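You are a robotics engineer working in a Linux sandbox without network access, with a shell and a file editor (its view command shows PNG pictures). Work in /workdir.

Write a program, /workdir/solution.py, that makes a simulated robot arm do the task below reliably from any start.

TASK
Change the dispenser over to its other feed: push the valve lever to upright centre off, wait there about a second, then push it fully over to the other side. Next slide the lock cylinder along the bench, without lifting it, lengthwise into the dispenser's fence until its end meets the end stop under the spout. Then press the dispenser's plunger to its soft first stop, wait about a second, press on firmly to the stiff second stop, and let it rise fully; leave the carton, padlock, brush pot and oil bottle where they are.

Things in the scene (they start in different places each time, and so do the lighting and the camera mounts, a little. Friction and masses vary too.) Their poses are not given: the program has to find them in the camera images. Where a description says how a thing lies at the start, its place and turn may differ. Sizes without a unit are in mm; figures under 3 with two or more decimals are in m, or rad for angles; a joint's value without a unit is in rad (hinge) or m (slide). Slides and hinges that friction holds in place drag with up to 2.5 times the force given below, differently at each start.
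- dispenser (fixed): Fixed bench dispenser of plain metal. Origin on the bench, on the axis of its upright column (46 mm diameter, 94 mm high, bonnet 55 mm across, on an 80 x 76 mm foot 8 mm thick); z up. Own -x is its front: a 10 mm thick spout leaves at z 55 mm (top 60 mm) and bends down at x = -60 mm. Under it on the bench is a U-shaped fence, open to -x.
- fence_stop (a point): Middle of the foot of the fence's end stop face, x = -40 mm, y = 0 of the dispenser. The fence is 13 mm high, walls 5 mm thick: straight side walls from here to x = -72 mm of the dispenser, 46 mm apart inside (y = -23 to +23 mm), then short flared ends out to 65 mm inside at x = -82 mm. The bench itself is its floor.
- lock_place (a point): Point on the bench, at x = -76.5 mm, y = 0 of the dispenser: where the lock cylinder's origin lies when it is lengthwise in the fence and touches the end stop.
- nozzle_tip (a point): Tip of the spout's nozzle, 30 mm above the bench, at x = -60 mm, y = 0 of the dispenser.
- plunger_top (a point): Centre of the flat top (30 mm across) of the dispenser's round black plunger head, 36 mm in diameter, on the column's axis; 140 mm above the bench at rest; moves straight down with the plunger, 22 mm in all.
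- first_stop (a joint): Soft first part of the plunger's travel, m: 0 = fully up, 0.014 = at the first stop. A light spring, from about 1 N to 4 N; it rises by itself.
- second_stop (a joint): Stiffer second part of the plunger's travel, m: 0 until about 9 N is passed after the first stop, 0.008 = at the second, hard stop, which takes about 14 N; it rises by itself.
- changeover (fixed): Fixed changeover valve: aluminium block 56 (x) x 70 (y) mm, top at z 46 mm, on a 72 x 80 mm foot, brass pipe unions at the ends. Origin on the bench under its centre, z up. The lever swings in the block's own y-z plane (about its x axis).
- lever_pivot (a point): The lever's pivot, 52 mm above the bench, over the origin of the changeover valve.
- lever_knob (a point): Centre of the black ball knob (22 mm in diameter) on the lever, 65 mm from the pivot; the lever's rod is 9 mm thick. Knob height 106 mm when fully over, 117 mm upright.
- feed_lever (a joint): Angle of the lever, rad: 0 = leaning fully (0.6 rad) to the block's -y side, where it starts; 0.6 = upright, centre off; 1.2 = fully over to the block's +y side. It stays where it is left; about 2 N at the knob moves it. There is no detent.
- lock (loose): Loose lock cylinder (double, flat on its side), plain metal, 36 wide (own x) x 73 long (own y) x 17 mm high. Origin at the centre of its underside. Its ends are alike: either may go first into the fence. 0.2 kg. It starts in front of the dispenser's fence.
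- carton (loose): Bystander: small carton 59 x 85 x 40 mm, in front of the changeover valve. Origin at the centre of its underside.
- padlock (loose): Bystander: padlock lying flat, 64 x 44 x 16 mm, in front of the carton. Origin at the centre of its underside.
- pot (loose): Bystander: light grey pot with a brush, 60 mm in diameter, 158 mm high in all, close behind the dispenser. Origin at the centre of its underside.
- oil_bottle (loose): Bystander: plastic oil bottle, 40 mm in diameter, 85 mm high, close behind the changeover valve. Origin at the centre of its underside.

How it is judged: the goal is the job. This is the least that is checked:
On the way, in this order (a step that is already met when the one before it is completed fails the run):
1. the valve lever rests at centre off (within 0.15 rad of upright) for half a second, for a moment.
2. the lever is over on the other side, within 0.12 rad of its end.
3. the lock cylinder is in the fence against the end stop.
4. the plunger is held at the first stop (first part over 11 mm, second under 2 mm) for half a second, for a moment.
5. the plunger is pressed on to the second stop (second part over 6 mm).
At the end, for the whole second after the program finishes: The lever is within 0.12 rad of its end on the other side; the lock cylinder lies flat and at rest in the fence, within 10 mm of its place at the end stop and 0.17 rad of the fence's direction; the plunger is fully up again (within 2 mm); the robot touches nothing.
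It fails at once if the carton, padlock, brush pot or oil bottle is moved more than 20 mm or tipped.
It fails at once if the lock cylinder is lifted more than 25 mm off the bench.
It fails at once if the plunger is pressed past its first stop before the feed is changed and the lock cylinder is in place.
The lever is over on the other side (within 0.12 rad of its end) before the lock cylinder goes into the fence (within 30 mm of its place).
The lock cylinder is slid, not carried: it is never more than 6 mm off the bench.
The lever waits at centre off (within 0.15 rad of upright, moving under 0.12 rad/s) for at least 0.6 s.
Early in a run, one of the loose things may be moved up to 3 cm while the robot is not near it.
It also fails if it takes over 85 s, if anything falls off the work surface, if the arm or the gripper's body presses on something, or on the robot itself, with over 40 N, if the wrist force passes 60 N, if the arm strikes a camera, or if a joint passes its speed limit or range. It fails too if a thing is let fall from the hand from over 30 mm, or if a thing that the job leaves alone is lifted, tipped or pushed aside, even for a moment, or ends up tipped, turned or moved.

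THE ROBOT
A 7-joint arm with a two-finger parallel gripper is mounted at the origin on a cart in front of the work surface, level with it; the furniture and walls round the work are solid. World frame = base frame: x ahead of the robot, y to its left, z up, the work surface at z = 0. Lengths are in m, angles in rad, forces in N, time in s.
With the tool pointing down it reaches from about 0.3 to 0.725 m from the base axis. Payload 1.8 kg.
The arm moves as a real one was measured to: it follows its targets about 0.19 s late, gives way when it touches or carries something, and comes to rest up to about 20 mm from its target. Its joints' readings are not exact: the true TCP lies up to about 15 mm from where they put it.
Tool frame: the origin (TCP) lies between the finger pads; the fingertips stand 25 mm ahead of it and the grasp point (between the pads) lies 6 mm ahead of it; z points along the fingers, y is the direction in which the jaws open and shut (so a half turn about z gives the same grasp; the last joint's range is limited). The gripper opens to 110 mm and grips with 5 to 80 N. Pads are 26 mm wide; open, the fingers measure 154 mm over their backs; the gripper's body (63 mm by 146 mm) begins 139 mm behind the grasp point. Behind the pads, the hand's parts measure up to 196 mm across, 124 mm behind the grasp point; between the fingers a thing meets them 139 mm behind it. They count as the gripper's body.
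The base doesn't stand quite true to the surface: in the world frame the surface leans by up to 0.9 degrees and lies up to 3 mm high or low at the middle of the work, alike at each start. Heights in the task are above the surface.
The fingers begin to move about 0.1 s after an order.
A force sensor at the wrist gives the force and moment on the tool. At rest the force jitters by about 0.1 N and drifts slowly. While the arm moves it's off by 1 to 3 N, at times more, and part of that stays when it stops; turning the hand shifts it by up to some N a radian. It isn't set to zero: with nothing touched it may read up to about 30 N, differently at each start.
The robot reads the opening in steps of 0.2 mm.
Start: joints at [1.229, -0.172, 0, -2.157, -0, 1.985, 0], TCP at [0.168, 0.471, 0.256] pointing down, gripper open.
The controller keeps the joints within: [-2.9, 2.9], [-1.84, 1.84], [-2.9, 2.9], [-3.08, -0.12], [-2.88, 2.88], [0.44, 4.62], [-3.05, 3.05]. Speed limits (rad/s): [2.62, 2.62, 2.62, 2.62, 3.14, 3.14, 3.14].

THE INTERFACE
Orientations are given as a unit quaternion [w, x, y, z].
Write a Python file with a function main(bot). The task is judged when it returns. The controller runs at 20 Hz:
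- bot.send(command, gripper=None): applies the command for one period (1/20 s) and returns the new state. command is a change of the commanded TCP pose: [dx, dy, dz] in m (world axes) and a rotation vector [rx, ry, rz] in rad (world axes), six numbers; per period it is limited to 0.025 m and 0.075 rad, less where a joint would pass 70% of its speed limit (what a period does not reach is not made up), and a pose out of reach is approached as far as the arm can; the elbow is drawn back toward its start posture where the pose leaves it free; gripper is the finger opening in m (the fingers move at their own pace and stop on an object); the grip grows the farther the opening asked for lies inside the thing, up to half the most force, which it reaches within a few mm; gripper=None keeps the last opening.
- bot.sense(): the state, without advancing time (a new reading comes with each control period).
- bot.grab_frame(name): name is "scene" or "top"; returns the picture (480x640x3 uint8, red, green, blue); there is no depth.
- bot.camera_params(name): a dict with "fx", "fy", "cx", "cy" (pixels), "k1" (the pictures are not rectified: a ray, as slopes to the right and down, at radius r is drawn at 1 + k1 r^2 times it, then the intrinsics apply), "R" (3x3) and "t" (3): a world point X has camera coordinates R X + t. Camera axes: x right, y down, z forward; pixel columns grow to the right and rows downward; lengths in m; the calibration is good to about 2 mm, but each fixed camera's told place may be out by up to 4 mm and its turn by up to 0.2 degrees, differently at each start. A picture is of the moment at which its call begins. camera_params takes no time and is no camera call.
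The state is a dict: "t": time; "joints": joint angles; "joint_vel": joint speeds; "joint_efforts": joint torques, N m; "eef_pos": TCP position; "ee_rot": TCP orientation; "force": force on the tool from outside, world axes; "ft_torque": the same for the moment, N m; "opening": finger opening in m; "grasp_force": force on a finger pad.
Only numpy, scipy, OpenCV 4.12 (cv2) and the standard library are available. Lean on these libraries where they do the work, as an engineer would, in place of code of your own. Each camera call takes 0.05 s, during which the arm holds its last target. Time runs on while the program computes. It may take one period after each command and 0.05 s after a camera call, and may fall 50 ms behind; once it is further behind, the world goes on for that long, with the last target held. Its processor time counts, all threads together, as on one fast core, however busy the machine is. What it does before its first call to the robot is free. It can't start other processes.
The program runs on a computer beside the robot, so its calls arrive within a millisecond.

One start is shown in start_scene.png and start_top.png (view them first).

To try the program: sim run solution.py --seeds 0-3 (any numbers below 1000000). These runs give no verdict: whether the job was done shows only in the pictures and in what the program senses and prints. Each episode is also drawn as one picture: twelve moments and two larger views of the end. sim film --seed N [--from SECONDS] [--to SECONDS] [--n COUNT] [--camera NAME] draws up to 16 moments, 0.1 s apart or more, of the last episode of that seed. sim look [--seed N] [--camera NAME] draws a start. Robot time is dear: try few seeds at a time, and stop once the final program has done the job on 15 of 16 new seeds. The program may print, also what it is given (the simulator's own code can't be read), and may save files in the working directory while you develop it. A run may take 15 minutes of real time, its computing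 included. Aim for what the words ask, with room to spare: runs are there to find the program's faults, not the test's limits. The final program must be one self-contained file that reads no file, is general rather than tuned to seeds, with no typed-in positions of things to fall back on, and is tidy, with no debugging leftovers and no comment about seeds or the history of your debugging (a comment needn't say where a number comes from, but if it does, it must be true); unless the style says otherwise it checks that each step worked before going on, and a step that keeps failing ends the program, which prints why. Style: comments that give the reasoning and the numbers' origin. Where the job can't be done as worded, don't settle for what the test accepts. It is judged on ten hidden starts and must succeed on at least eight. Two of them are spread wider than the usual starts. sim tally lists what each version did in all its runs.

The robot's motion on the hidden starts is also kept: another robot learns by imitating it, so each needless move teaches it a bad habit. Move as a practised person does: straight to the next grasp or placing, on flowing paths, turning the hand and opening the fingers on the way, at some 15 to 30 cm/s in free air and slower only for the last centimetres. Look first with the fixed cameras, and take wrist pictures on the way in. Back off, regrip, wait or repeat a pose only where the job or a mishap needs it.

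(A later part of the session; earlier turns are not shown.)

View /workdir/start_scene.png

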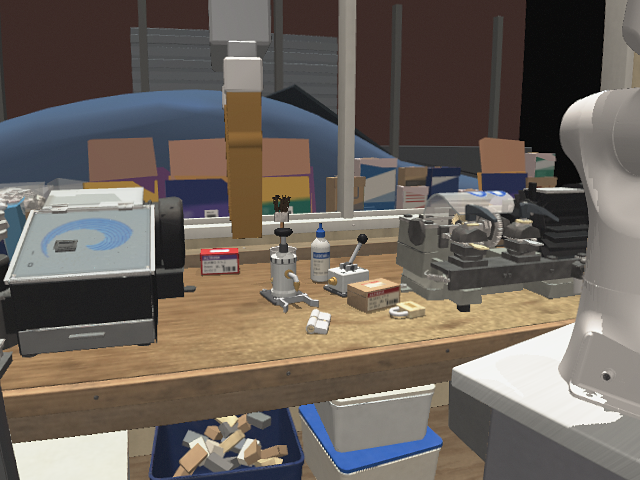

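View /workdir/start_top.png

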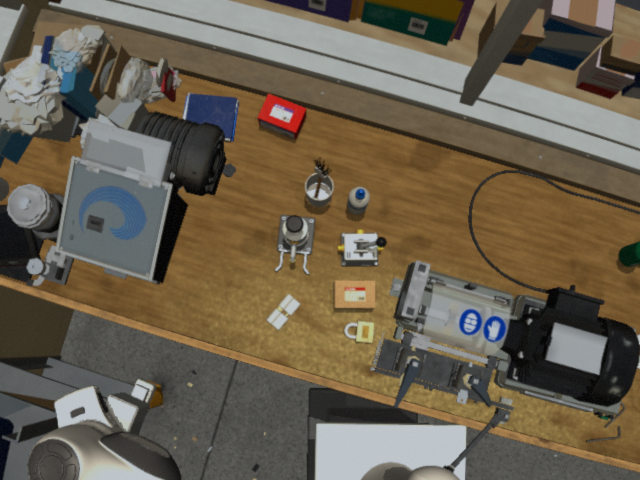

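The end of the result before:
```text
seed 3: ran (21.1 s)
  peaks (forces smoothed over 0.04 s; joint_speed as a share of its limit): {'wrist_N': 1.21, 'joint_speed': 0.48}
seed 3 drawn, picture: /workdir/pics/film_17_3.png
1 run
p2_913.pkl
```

```bash
cd /workdir; python3 -c "
from u import *
from scipy.spatial.transform import Rotation as Ro
np.set_printoptions(precision=1,suppress=True,linewidth=200)
cams,log,pics=pickle.load(open('p2_913.pkl','rb'))
for s,p,q in log[::4]:
    print('%.2f'%s['t'],p*1e3,(s['eef_pos']-p)*1e3,np.degrees((Ro.from_quat(s['ee_rot'],scalar_first=True)*Ro.from_quat(q,scalar_first=True).inv()).as_rotvec()),s['force'],s['opening'])
for n in cams:
  T=[]
  for m,s,im in pics:
    if m!=n: continue
    R=Ro.from_quat(s['ee_rot'],scalar_first=True)
    c=proj(cams[n],s['eef_pos']+[0,0,.08]).astype(int)
    big=cv2.resize(im,None,fx=3,fy=3,interpolation=cv2.INTER_CUBIC)
    for z in (0.025,0,-.133):
        u=proj(cams[n],s['eef_pos']+R.apply([0,0,z]))*3+1; cv2.circle(big,tuple(u.astype(int)),3,(255,0,0),-1)
    big=cv2.copyMakeBorder(big,300,300,300,300,0)
    T.append(big[c[1]*3:c[1]*3+600,c[0]*3:c[0]*3+600])
  save(n+'.png',np.vstack([np.hstack(T[k*3:k*3+3]) for k in range(3)]))
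"
```

View /workdir/scene.png

View /workdir/top.png

View /workdir/pics/film_17_3.png

```text
0.15 [167.3 470.1 254.8] [-0.1  0.   0. ] [-0. -0.  0.] [ 6.5 -0.2  0.2] 0.110442
0.35 [174.2 466.9 253.1] [-6.9  3.2  1.6] [-0.   0.   1.1] [ 6.2 -0.   0.4] 0.110442
0.55 [199.7 454.8 247.2] [-26.1  11.7   6.1] [-0.2  0.1  4. ] [5.8 0.6 1. ] 0.110442
0.75 [243.7 434.  236.8] [-44.7  18.5  11. ] [-0.4  0.6  6.7] [5.4 0.4 0.7] 0.110442
0.95 [297.2 408.6 224.2] [-52.2  21.6  13.8] [-0.3  0.8  8.1] [6.3 0.1 0.2] 0.110442
1.15 [347.5 384.8 212.4] [-48.4  18.3  12.6] [-0.   0.8  7.7] [6.5 0.2 0.2] 0.110442
1.35 [382.9 368.1 204. ] [-36.8   7.8   6.4] [-0.   0.8  5.7] [ 6.9 -1.3  0.9] 0.110442
1.55 [398.3 360.8 200.4] [-19.2  -2.3   1.2] [-0.3  0.6  3. ] [ 7.8 -1.9 -0.1] 0.110442
1.75 [400. 360. 200.] [-6.4 -7.2 -2. ] [-0.5  0.5  1.1] [ 7.3 -1.1  0.5] 0.110442
1.95 [400. 360. 200.] [-4.3 -6.8 -2.1] [-0.5  0.4  0.6] [ 6.7 -0.9  0.4] 0.110442
2.15 [400. 360. 200.] [-4.7 -5.7 -1.7] [-0.5  0.4  0.6] [ 6.4 -0.4  0.2] 0.110442
2.35 [400. 360. 200.] [-4.6 -5.8 -1.7] [-0.5  0.4  0.5] [ 6.8 -0.7  0.2] 0.110442
2.55 [400. 360. 200.] [-4.5 -6.  -1.7] [-0.5  0.3  0.5] [ 6.6 -0.6  0.2] 0.110442
2.85 [400.  359.9 200. ] [-4.4 -5.9 -1.6] [-0.5  0.3  0.5] [ 6.6 -0.6  0.1] 0.110442
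3.05 [403.2 352.9 200.6] [-7.3  0.7 -2.3] [-0.5  0.3  2.5] [ 6.3 -0.3  0.2] 0.065007
3.25 [413.8 329.7 202.8] [-12.7  18.1  -4.4] [-0.5  0.4  6.9] [ 6.4  0.  -0.2] 0.003029
3.45 [428.9 296.4 205.8] [-12.7  33.   -7.2] [-0.5  0.4 10. ] [5.6 0.4 0. ] 0.000466
3.65 [442.4 266.7 208.5] [-6.8 31.5 -7.9] [-0.3  0.4  9.3] [ 7.4 -1.2  0.5] 0.000466
3.85 [449.2 251.8 209.8] [ 0.8 16.8 -5.9] [0.1 0.2 5.3] [ 6.8 -2.   0.3] 0.000466
4.05 [450. 250. 210.] [ 5.3  4.6 -4. ] [0.2 0.2 1.5] [ 6.5 -1.6  0.6] 0.000466
4.25 [450. 250. 210.] [ 5.1  3.3 -4.2] [0.2 0.2 0.5] [ 6.5 -0.6  0.2] 0.000466
4.45 [450. 250. 210.] [ 4.3  4.1 -4.5] [0.2 0.2 0.4] [ 6.4 -0.9  0.3] 0.000466
4.65 [450. 250. 210.] [ 4.4  3.9 -4.4] [0.2 0.2 0.4] [ 6.5 -0.8  0.4] 0.000466
4.85 [450. 250. 210.] [ 4.6  3.6 -4.4] [0.1 0.2 0.3] [ 6.3 -0.7  0.1] 0.000466
5.15 [450.  249.9 210. ] [ 4.7  3.5 -4.3] [0.1 0.1 0.3] [ 6.5 -0.7  0. ] 0.000466
5.35 [453. 244. 210.] [ 1.9  9.  -4.3] [0.1 0.1 0.3] [ 6.8 -0.4  0.1] 0.000466
5.55 [463.9 222.2 210. ] [-6.  25.  -4.5] [ 0.1  0.1 -0.4] [ 6.6 -0.5 -0.3] 0.000466
5.75 [482.8 184.3 210. ] [-14.4  42.1  -4.6] [ 0.1  0.1 -0.8] [6.5 0.7 0.6] 0.000466
5.95 [505.8 138.3 210. ] [-19.7  47.1  -4.7] [ 0.1  0.2 -1. ] [ 6.9 -0.2  0.4] 0.000466
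6.15 [527.4  95.1 210. ] [-23.   40.1  -3.4] [ 0.3  0.  -1.1] [ 6.1 -1.6 -0.2] 0.000466
6.35 [542.7  64.7 210. ] [-18.9  26.3  -0.8] [ 0.3 -0.5 -1.1] [ 6.5 -0.5 -0.2] 0.000466
6.55 [549.3  51.4 210. ] [-10.3   9.7  -1.4] [-0.1 -0.7 -1. ] [ 6.6 -1.5 -0.1] 0.000466
6.75 [550.  50. 210.] [-3.1 -1.2 -3. ] [-0.4 -0.8 -0.8] [ 7.1 -0.9  0.3] 0.000466
6.95 [550.  50. 210.] [-1.3 -2.  -3.3] [-0.5 -0.8 -0.7] [ 6.4 -0.7 -0.1] 0.000466
7.15 [550.  50. 210.] [-1.1 -0.6 -3.1] [-0.5 -0.8 -0.6] [ 6.7 -0.8  0.1] 0.000466
7.35 [550.  50. 210.] [-1.1 -0.6 -3.1] [-0.5 -0.8 -0.6] [ 6.3 -1.   0. ] 0.000466
7.55 [550.  50. 210.] [-1.1 -0.8 -3.1] [-0.5 -0.8 -0.6] [ 6.5 -0.9 -0.1] 0.000466
7.85 [550.  50. 210.] [-1.1 -0.8 -3.1] [-0.5 -0.8 -0.6] [ 6.6 -0.9  0.1] 0.000466
8.05 [550.   52.6 210. ] [-1.1 -3.2 -3.1] [-0.5 -0.8 -0.6] [ 6.5 -1.2  0.2] 0.000466
8.25 [550.  61. 210.] [-1.2 -9.  -2.9] [-0.5 -0.8 -0.3] [ 6.5 -1.   0. ] 0.000466
8.45 [550.   73.1 210. ] [ -1.3 -13.1  -2.6] [-0.4 -0.9  0.4] [ 6.5 -1.2  0.2] 0.000466
8.65 [550.   83.9 210. ] [ -1.3 -11.8  -2.6] [-0.4 -0.9  0.6] [ 6.7 -0.6  0.6] 0.000466
8.85 [550.   89.4 210. ] [-1.  -6.8 -2.8] [-0.4 -1.   0.7] [ 6.4 -0.9  0.2] 0.000466
9.05 [550.  90. 210.] [-0.7 -2.3 -3. ] [-0.4 -1.   0.7] [ 6.5 -0.4 -0.1] 0.000466
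9.25 [550.  90. 210.] [-0.5 -1.7 -3. ] [-0.4 -1.   0.7] [ 6.3 -0.9  0.2] 0.000466
9.45 [550.  90. 210.] [-0.4 -2.2 -2.9] [-0.4 -1.   0.6] [ 6.6 -1.3  0.4] 0.000466
9.65 [550.  90. 210.] [-0.4 -2.2 -2.9] [-0.4 -1.   0.6] [ 6.5 -1.1 -0. ] 0.000466
9.85 [550.  90. 210.] [-0.4 -2.1 -2.9] [-0.4 -1.   0.6] [ 6.5 -0.8  0.3] 0.000466
10.15 [549.9  90.  210. ] [-0.3 -2.1 -2.9] [-0.4 -1.   0.6] [ 6.6 -1.   0.1] 0.000466
10.35 [544.4  92.6 206.1] [ 5.1 -4.5  0.9] [-0.4 -1.   1.8] [ 6.4 -1.2  0.2] 0.045901
10.55 [525.  101.6 192.7] [ 21.5 -10.3  11.6] [-0.5 -0.7  4.7] [ 7.  -1.1  1.3] 0.06966699999999999
10.75 [493.7 116.  171. ] [ 34.7 -15.7  16.5] [-0.6  0.9  7.4] [ 7.6 -0.6 -0.3] 0.0699
10.95 [459.7 131.7 147.5] [ 39.5 -16.5  16. ] [-0.7  1.5  8.3] [ 7.1 -0.8 -0.2] 0.0699
11.15 [433.5 143.8 129.3] [ 30.5 -12.2  10.9] [-0.9  1.6  7. ] [ 6.5 -1.1 -0.4] 0.0699
11.35 [421.4 149.4 120.9] [14.1 -7.1  2.2] [-1.2  1.5  4.1] [ 5.7 -0.4 -0. ] 0.0699
11.55 [420. 150. 120.] [ 2.1 -4.9 -4.2] [-1.3  1.3  1.6] [ 5.8 -1.  -0.1] 0.0699
11.75 [420. 150. 120.] [ 0.5 -5.4 -4.2] [-1.3  1.1  0.8] [ 6.2 -1.2 -0. ] 0.0699
11.95 [420. 150. 120.] [ 0.9 -5.3 -3.7] [-1.3  1.   0.7] [ 6.6 -1.2 -0.1] 0.0699
12.15 [420. 150. 120.] [ 0.9 -5.2 -3.6] [-1.3  1.   0.7] [ 6.3 -1.2  0.3] 0.0699
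12.35 [420. 150. 120.] [ 0.8 -5.  -3.7] [-1.3  1.   0.7] [ 6.6 -1.   0.1] 0.0699
12.65 [420. 150. 120.] [ 0.6 -4.3 -3.6] [-1.3  1.   0.6] [ 6.4 -1.1  0. ] 0.0699
12.85 [420.  150.  119.4] [ 0.5 -4.2 -3. ] [-1.3  1.  -2. ] [ 6.5 -1.4 -0.1] 0.0699
13.05 [420.  150.  117.2] [ 0.1 -2.7 -1.1] [-1.3  0.9 -9.1] [ 6.6 -1.1  0.3] 0.0699
13.25 [420.  150.  113.4] [-0.5 -2.   1.4] [ -1.2   0.8 -16. ] [ 6.1 -1.3  0.1] 0.0699
13.45 [420.  150.  108.8] [-1.2 -2.1  3.7] [ -0.9   0.7 -21.1] [ 6.8 -1.   0.3] 0.0699
13.65 [420.  150.  104.5] [-2.2 -2.1  5.3] [ -0.7   0.6 -23.4] [ 7.2 -0.7 -0.1] 0.0699
13.85 [420.  150.  101.5] [-3.  -1.7  5.1] [ -0.5   0.6 -20.3] [ 6.4 -1.4  0. ] 0.0699
14.05 [420.  150.  100.1] [-3.1 -1.6  3.2] [ -0.3   0.7 -13.6] [ 5.7 -0.1  0.7] 0.0699
14.25 [420. 150. 100.] [-3.  -1.5  1.8] [-0.3  0.7 -8.4] [ 6.5 -0.2 -0. ] 0.0699
14.45 [420. 150. 100.] [-3.  -1.4  1.7] [-0.3  0.7 -7.1] [ 6.4 -0.3  0.1] 0.0699
14.65 [420. 150. 100.] [-3.  -1.4  1.7] [-0.3  0.7 -6.8] [ 6.6 -0.5  0.2] 0.0699
14.85 [420. 150. 100.] [-3.  -1.4  1.7] [-0.3  0.7 -6.8] [ 6.2 -0.2  0.3] 0.0699
15.05 [420. 150. 100.] [-3.  -1.4  1.7] [-0.3  0.7 -6.7] [ 6.4 -0.7  0.2] 0.0699
15.35 [420. 150. 100.] [-3.  -1.4  1.7] [-0.3  0.7 -6.7] [ 6.4 -0.4  0.1] 0.0699
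15.55 [420.  150.  101.8] [-3.  -1.4 -0.1] [-0.3  0.7 -6.7] [ 6.5 -0.3  0.1] 0.024465
15.75 [420.  150.  106.2] [-3.  -1.4 -4.4] [-0.3  0.7 -6.7] [ 6.6 -0.4  0.3] 0.000466
15.95 [420.  150.  109.5] [-2.9 -1.4 -7.8] [-0.3  0.7 -6.7] [ 6.4 -0.3  0.2] 0.000466
16.15 [420. 150. 110.] [-2.1 -1.  -7. ] [-0.2  0.6 -6.7] [ 6.7 -0.3  0.2] 0.000466
16.35 [420. 150. 110.] [-1.7 -0.5 -6.1] [-0.2  0.5 -6.6] [ 6.7 -0.3  0.2] 0.000466
16.55 [420. 150. 110.] [-1.8 -0.1 -6. ] [-0.2  0.5 -6.6] [ 6.6 -0.4  0.2] 0.000466
16.75 [420. 150. 110.] [-1.9  0.1 -6. ] [-0.2  0.4 -6.5] [ 6.5 -0.5  0.2] 0.000466
16.95 [420. 150. 110.] [-2.   0.3 -6. ] [-0.2  0.4 -6.5] [ 6.3 -0.2  0.4] 0.000466
17.25 [420. 150. 110.] [-1.9  0.2 -6. ] [-0.2  0.4 -6.5] [ 6.3 -0.2  0.3] 0.000466
17.45 [422.8 150.  113.9] [-4.6  0.  -9.8] [-0.6  1.3 -4.5] [ 6.5 -0.3 -0.1] 0.000466
17.65 [433.  150.  127.9] [-11.   -1.6 -19.8] [-1.8  3.8  0.9] [ 6.6 -0.6 -0.6] 0.000466
17.85 [450.1 150.  151.4] [-12.1  -1.3 -27.9] [-2.6  5.9  5.8] [5.9 0.8 0.3] 0.000466
18.05 [469.9 150.  178.6] [-12.2   1.1 -30.6] [-2.2  6.9  8. ] [ 6.5 -0.7  0.2] 0.000466
18.25 [487.  150.  202.1] [-11.7   4.1 -25.8] [-0.7  6.3  6.7] [ 7.6 -0.4  0.3] 0.000466
18.45 [497.2 150.  216.1] [ -8.5   4.6 -16.2] [0.7 4.4 2.7] [ 6.4 -0.   0.9] 0.000466
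18.65 [500. 150. 220.] [-4.   4.3 -7.3] [ 1.9  2.4 -2.1] [ 6.4 -0.4  0.8] 0.000466
18.85 [500. 150. 220.] [-1.9  3.2 -4.7] [ 2.4  1.6 -4.4] [ 6.4 -1.1  0.3] 0.000466
19.05 [500. 150. 220.] [-1.8  2.5 -4.9] [ 2.4  1.5 -4.9] [ 6.4 -0.8  0.2] 0.000466
19.25 [500. 150. 220.] [-1.7  2.1 -4.9] [ 2.4  1.5 -5. ] [ 6.6 -1.   0.5] 0.000466
19.45 [500. 150. 220.] [-1.6  1.8 -4.9] [ 2.3  1.4 -5. ] [ 6.4 -1.1  0.5] 0.000466
19.65 [500. 150. 220.] [-1.5  1.5 -4.8] [ 2.2  1.4 -5.1] [ 6.7 -0.9  0.6] 0.000466
```

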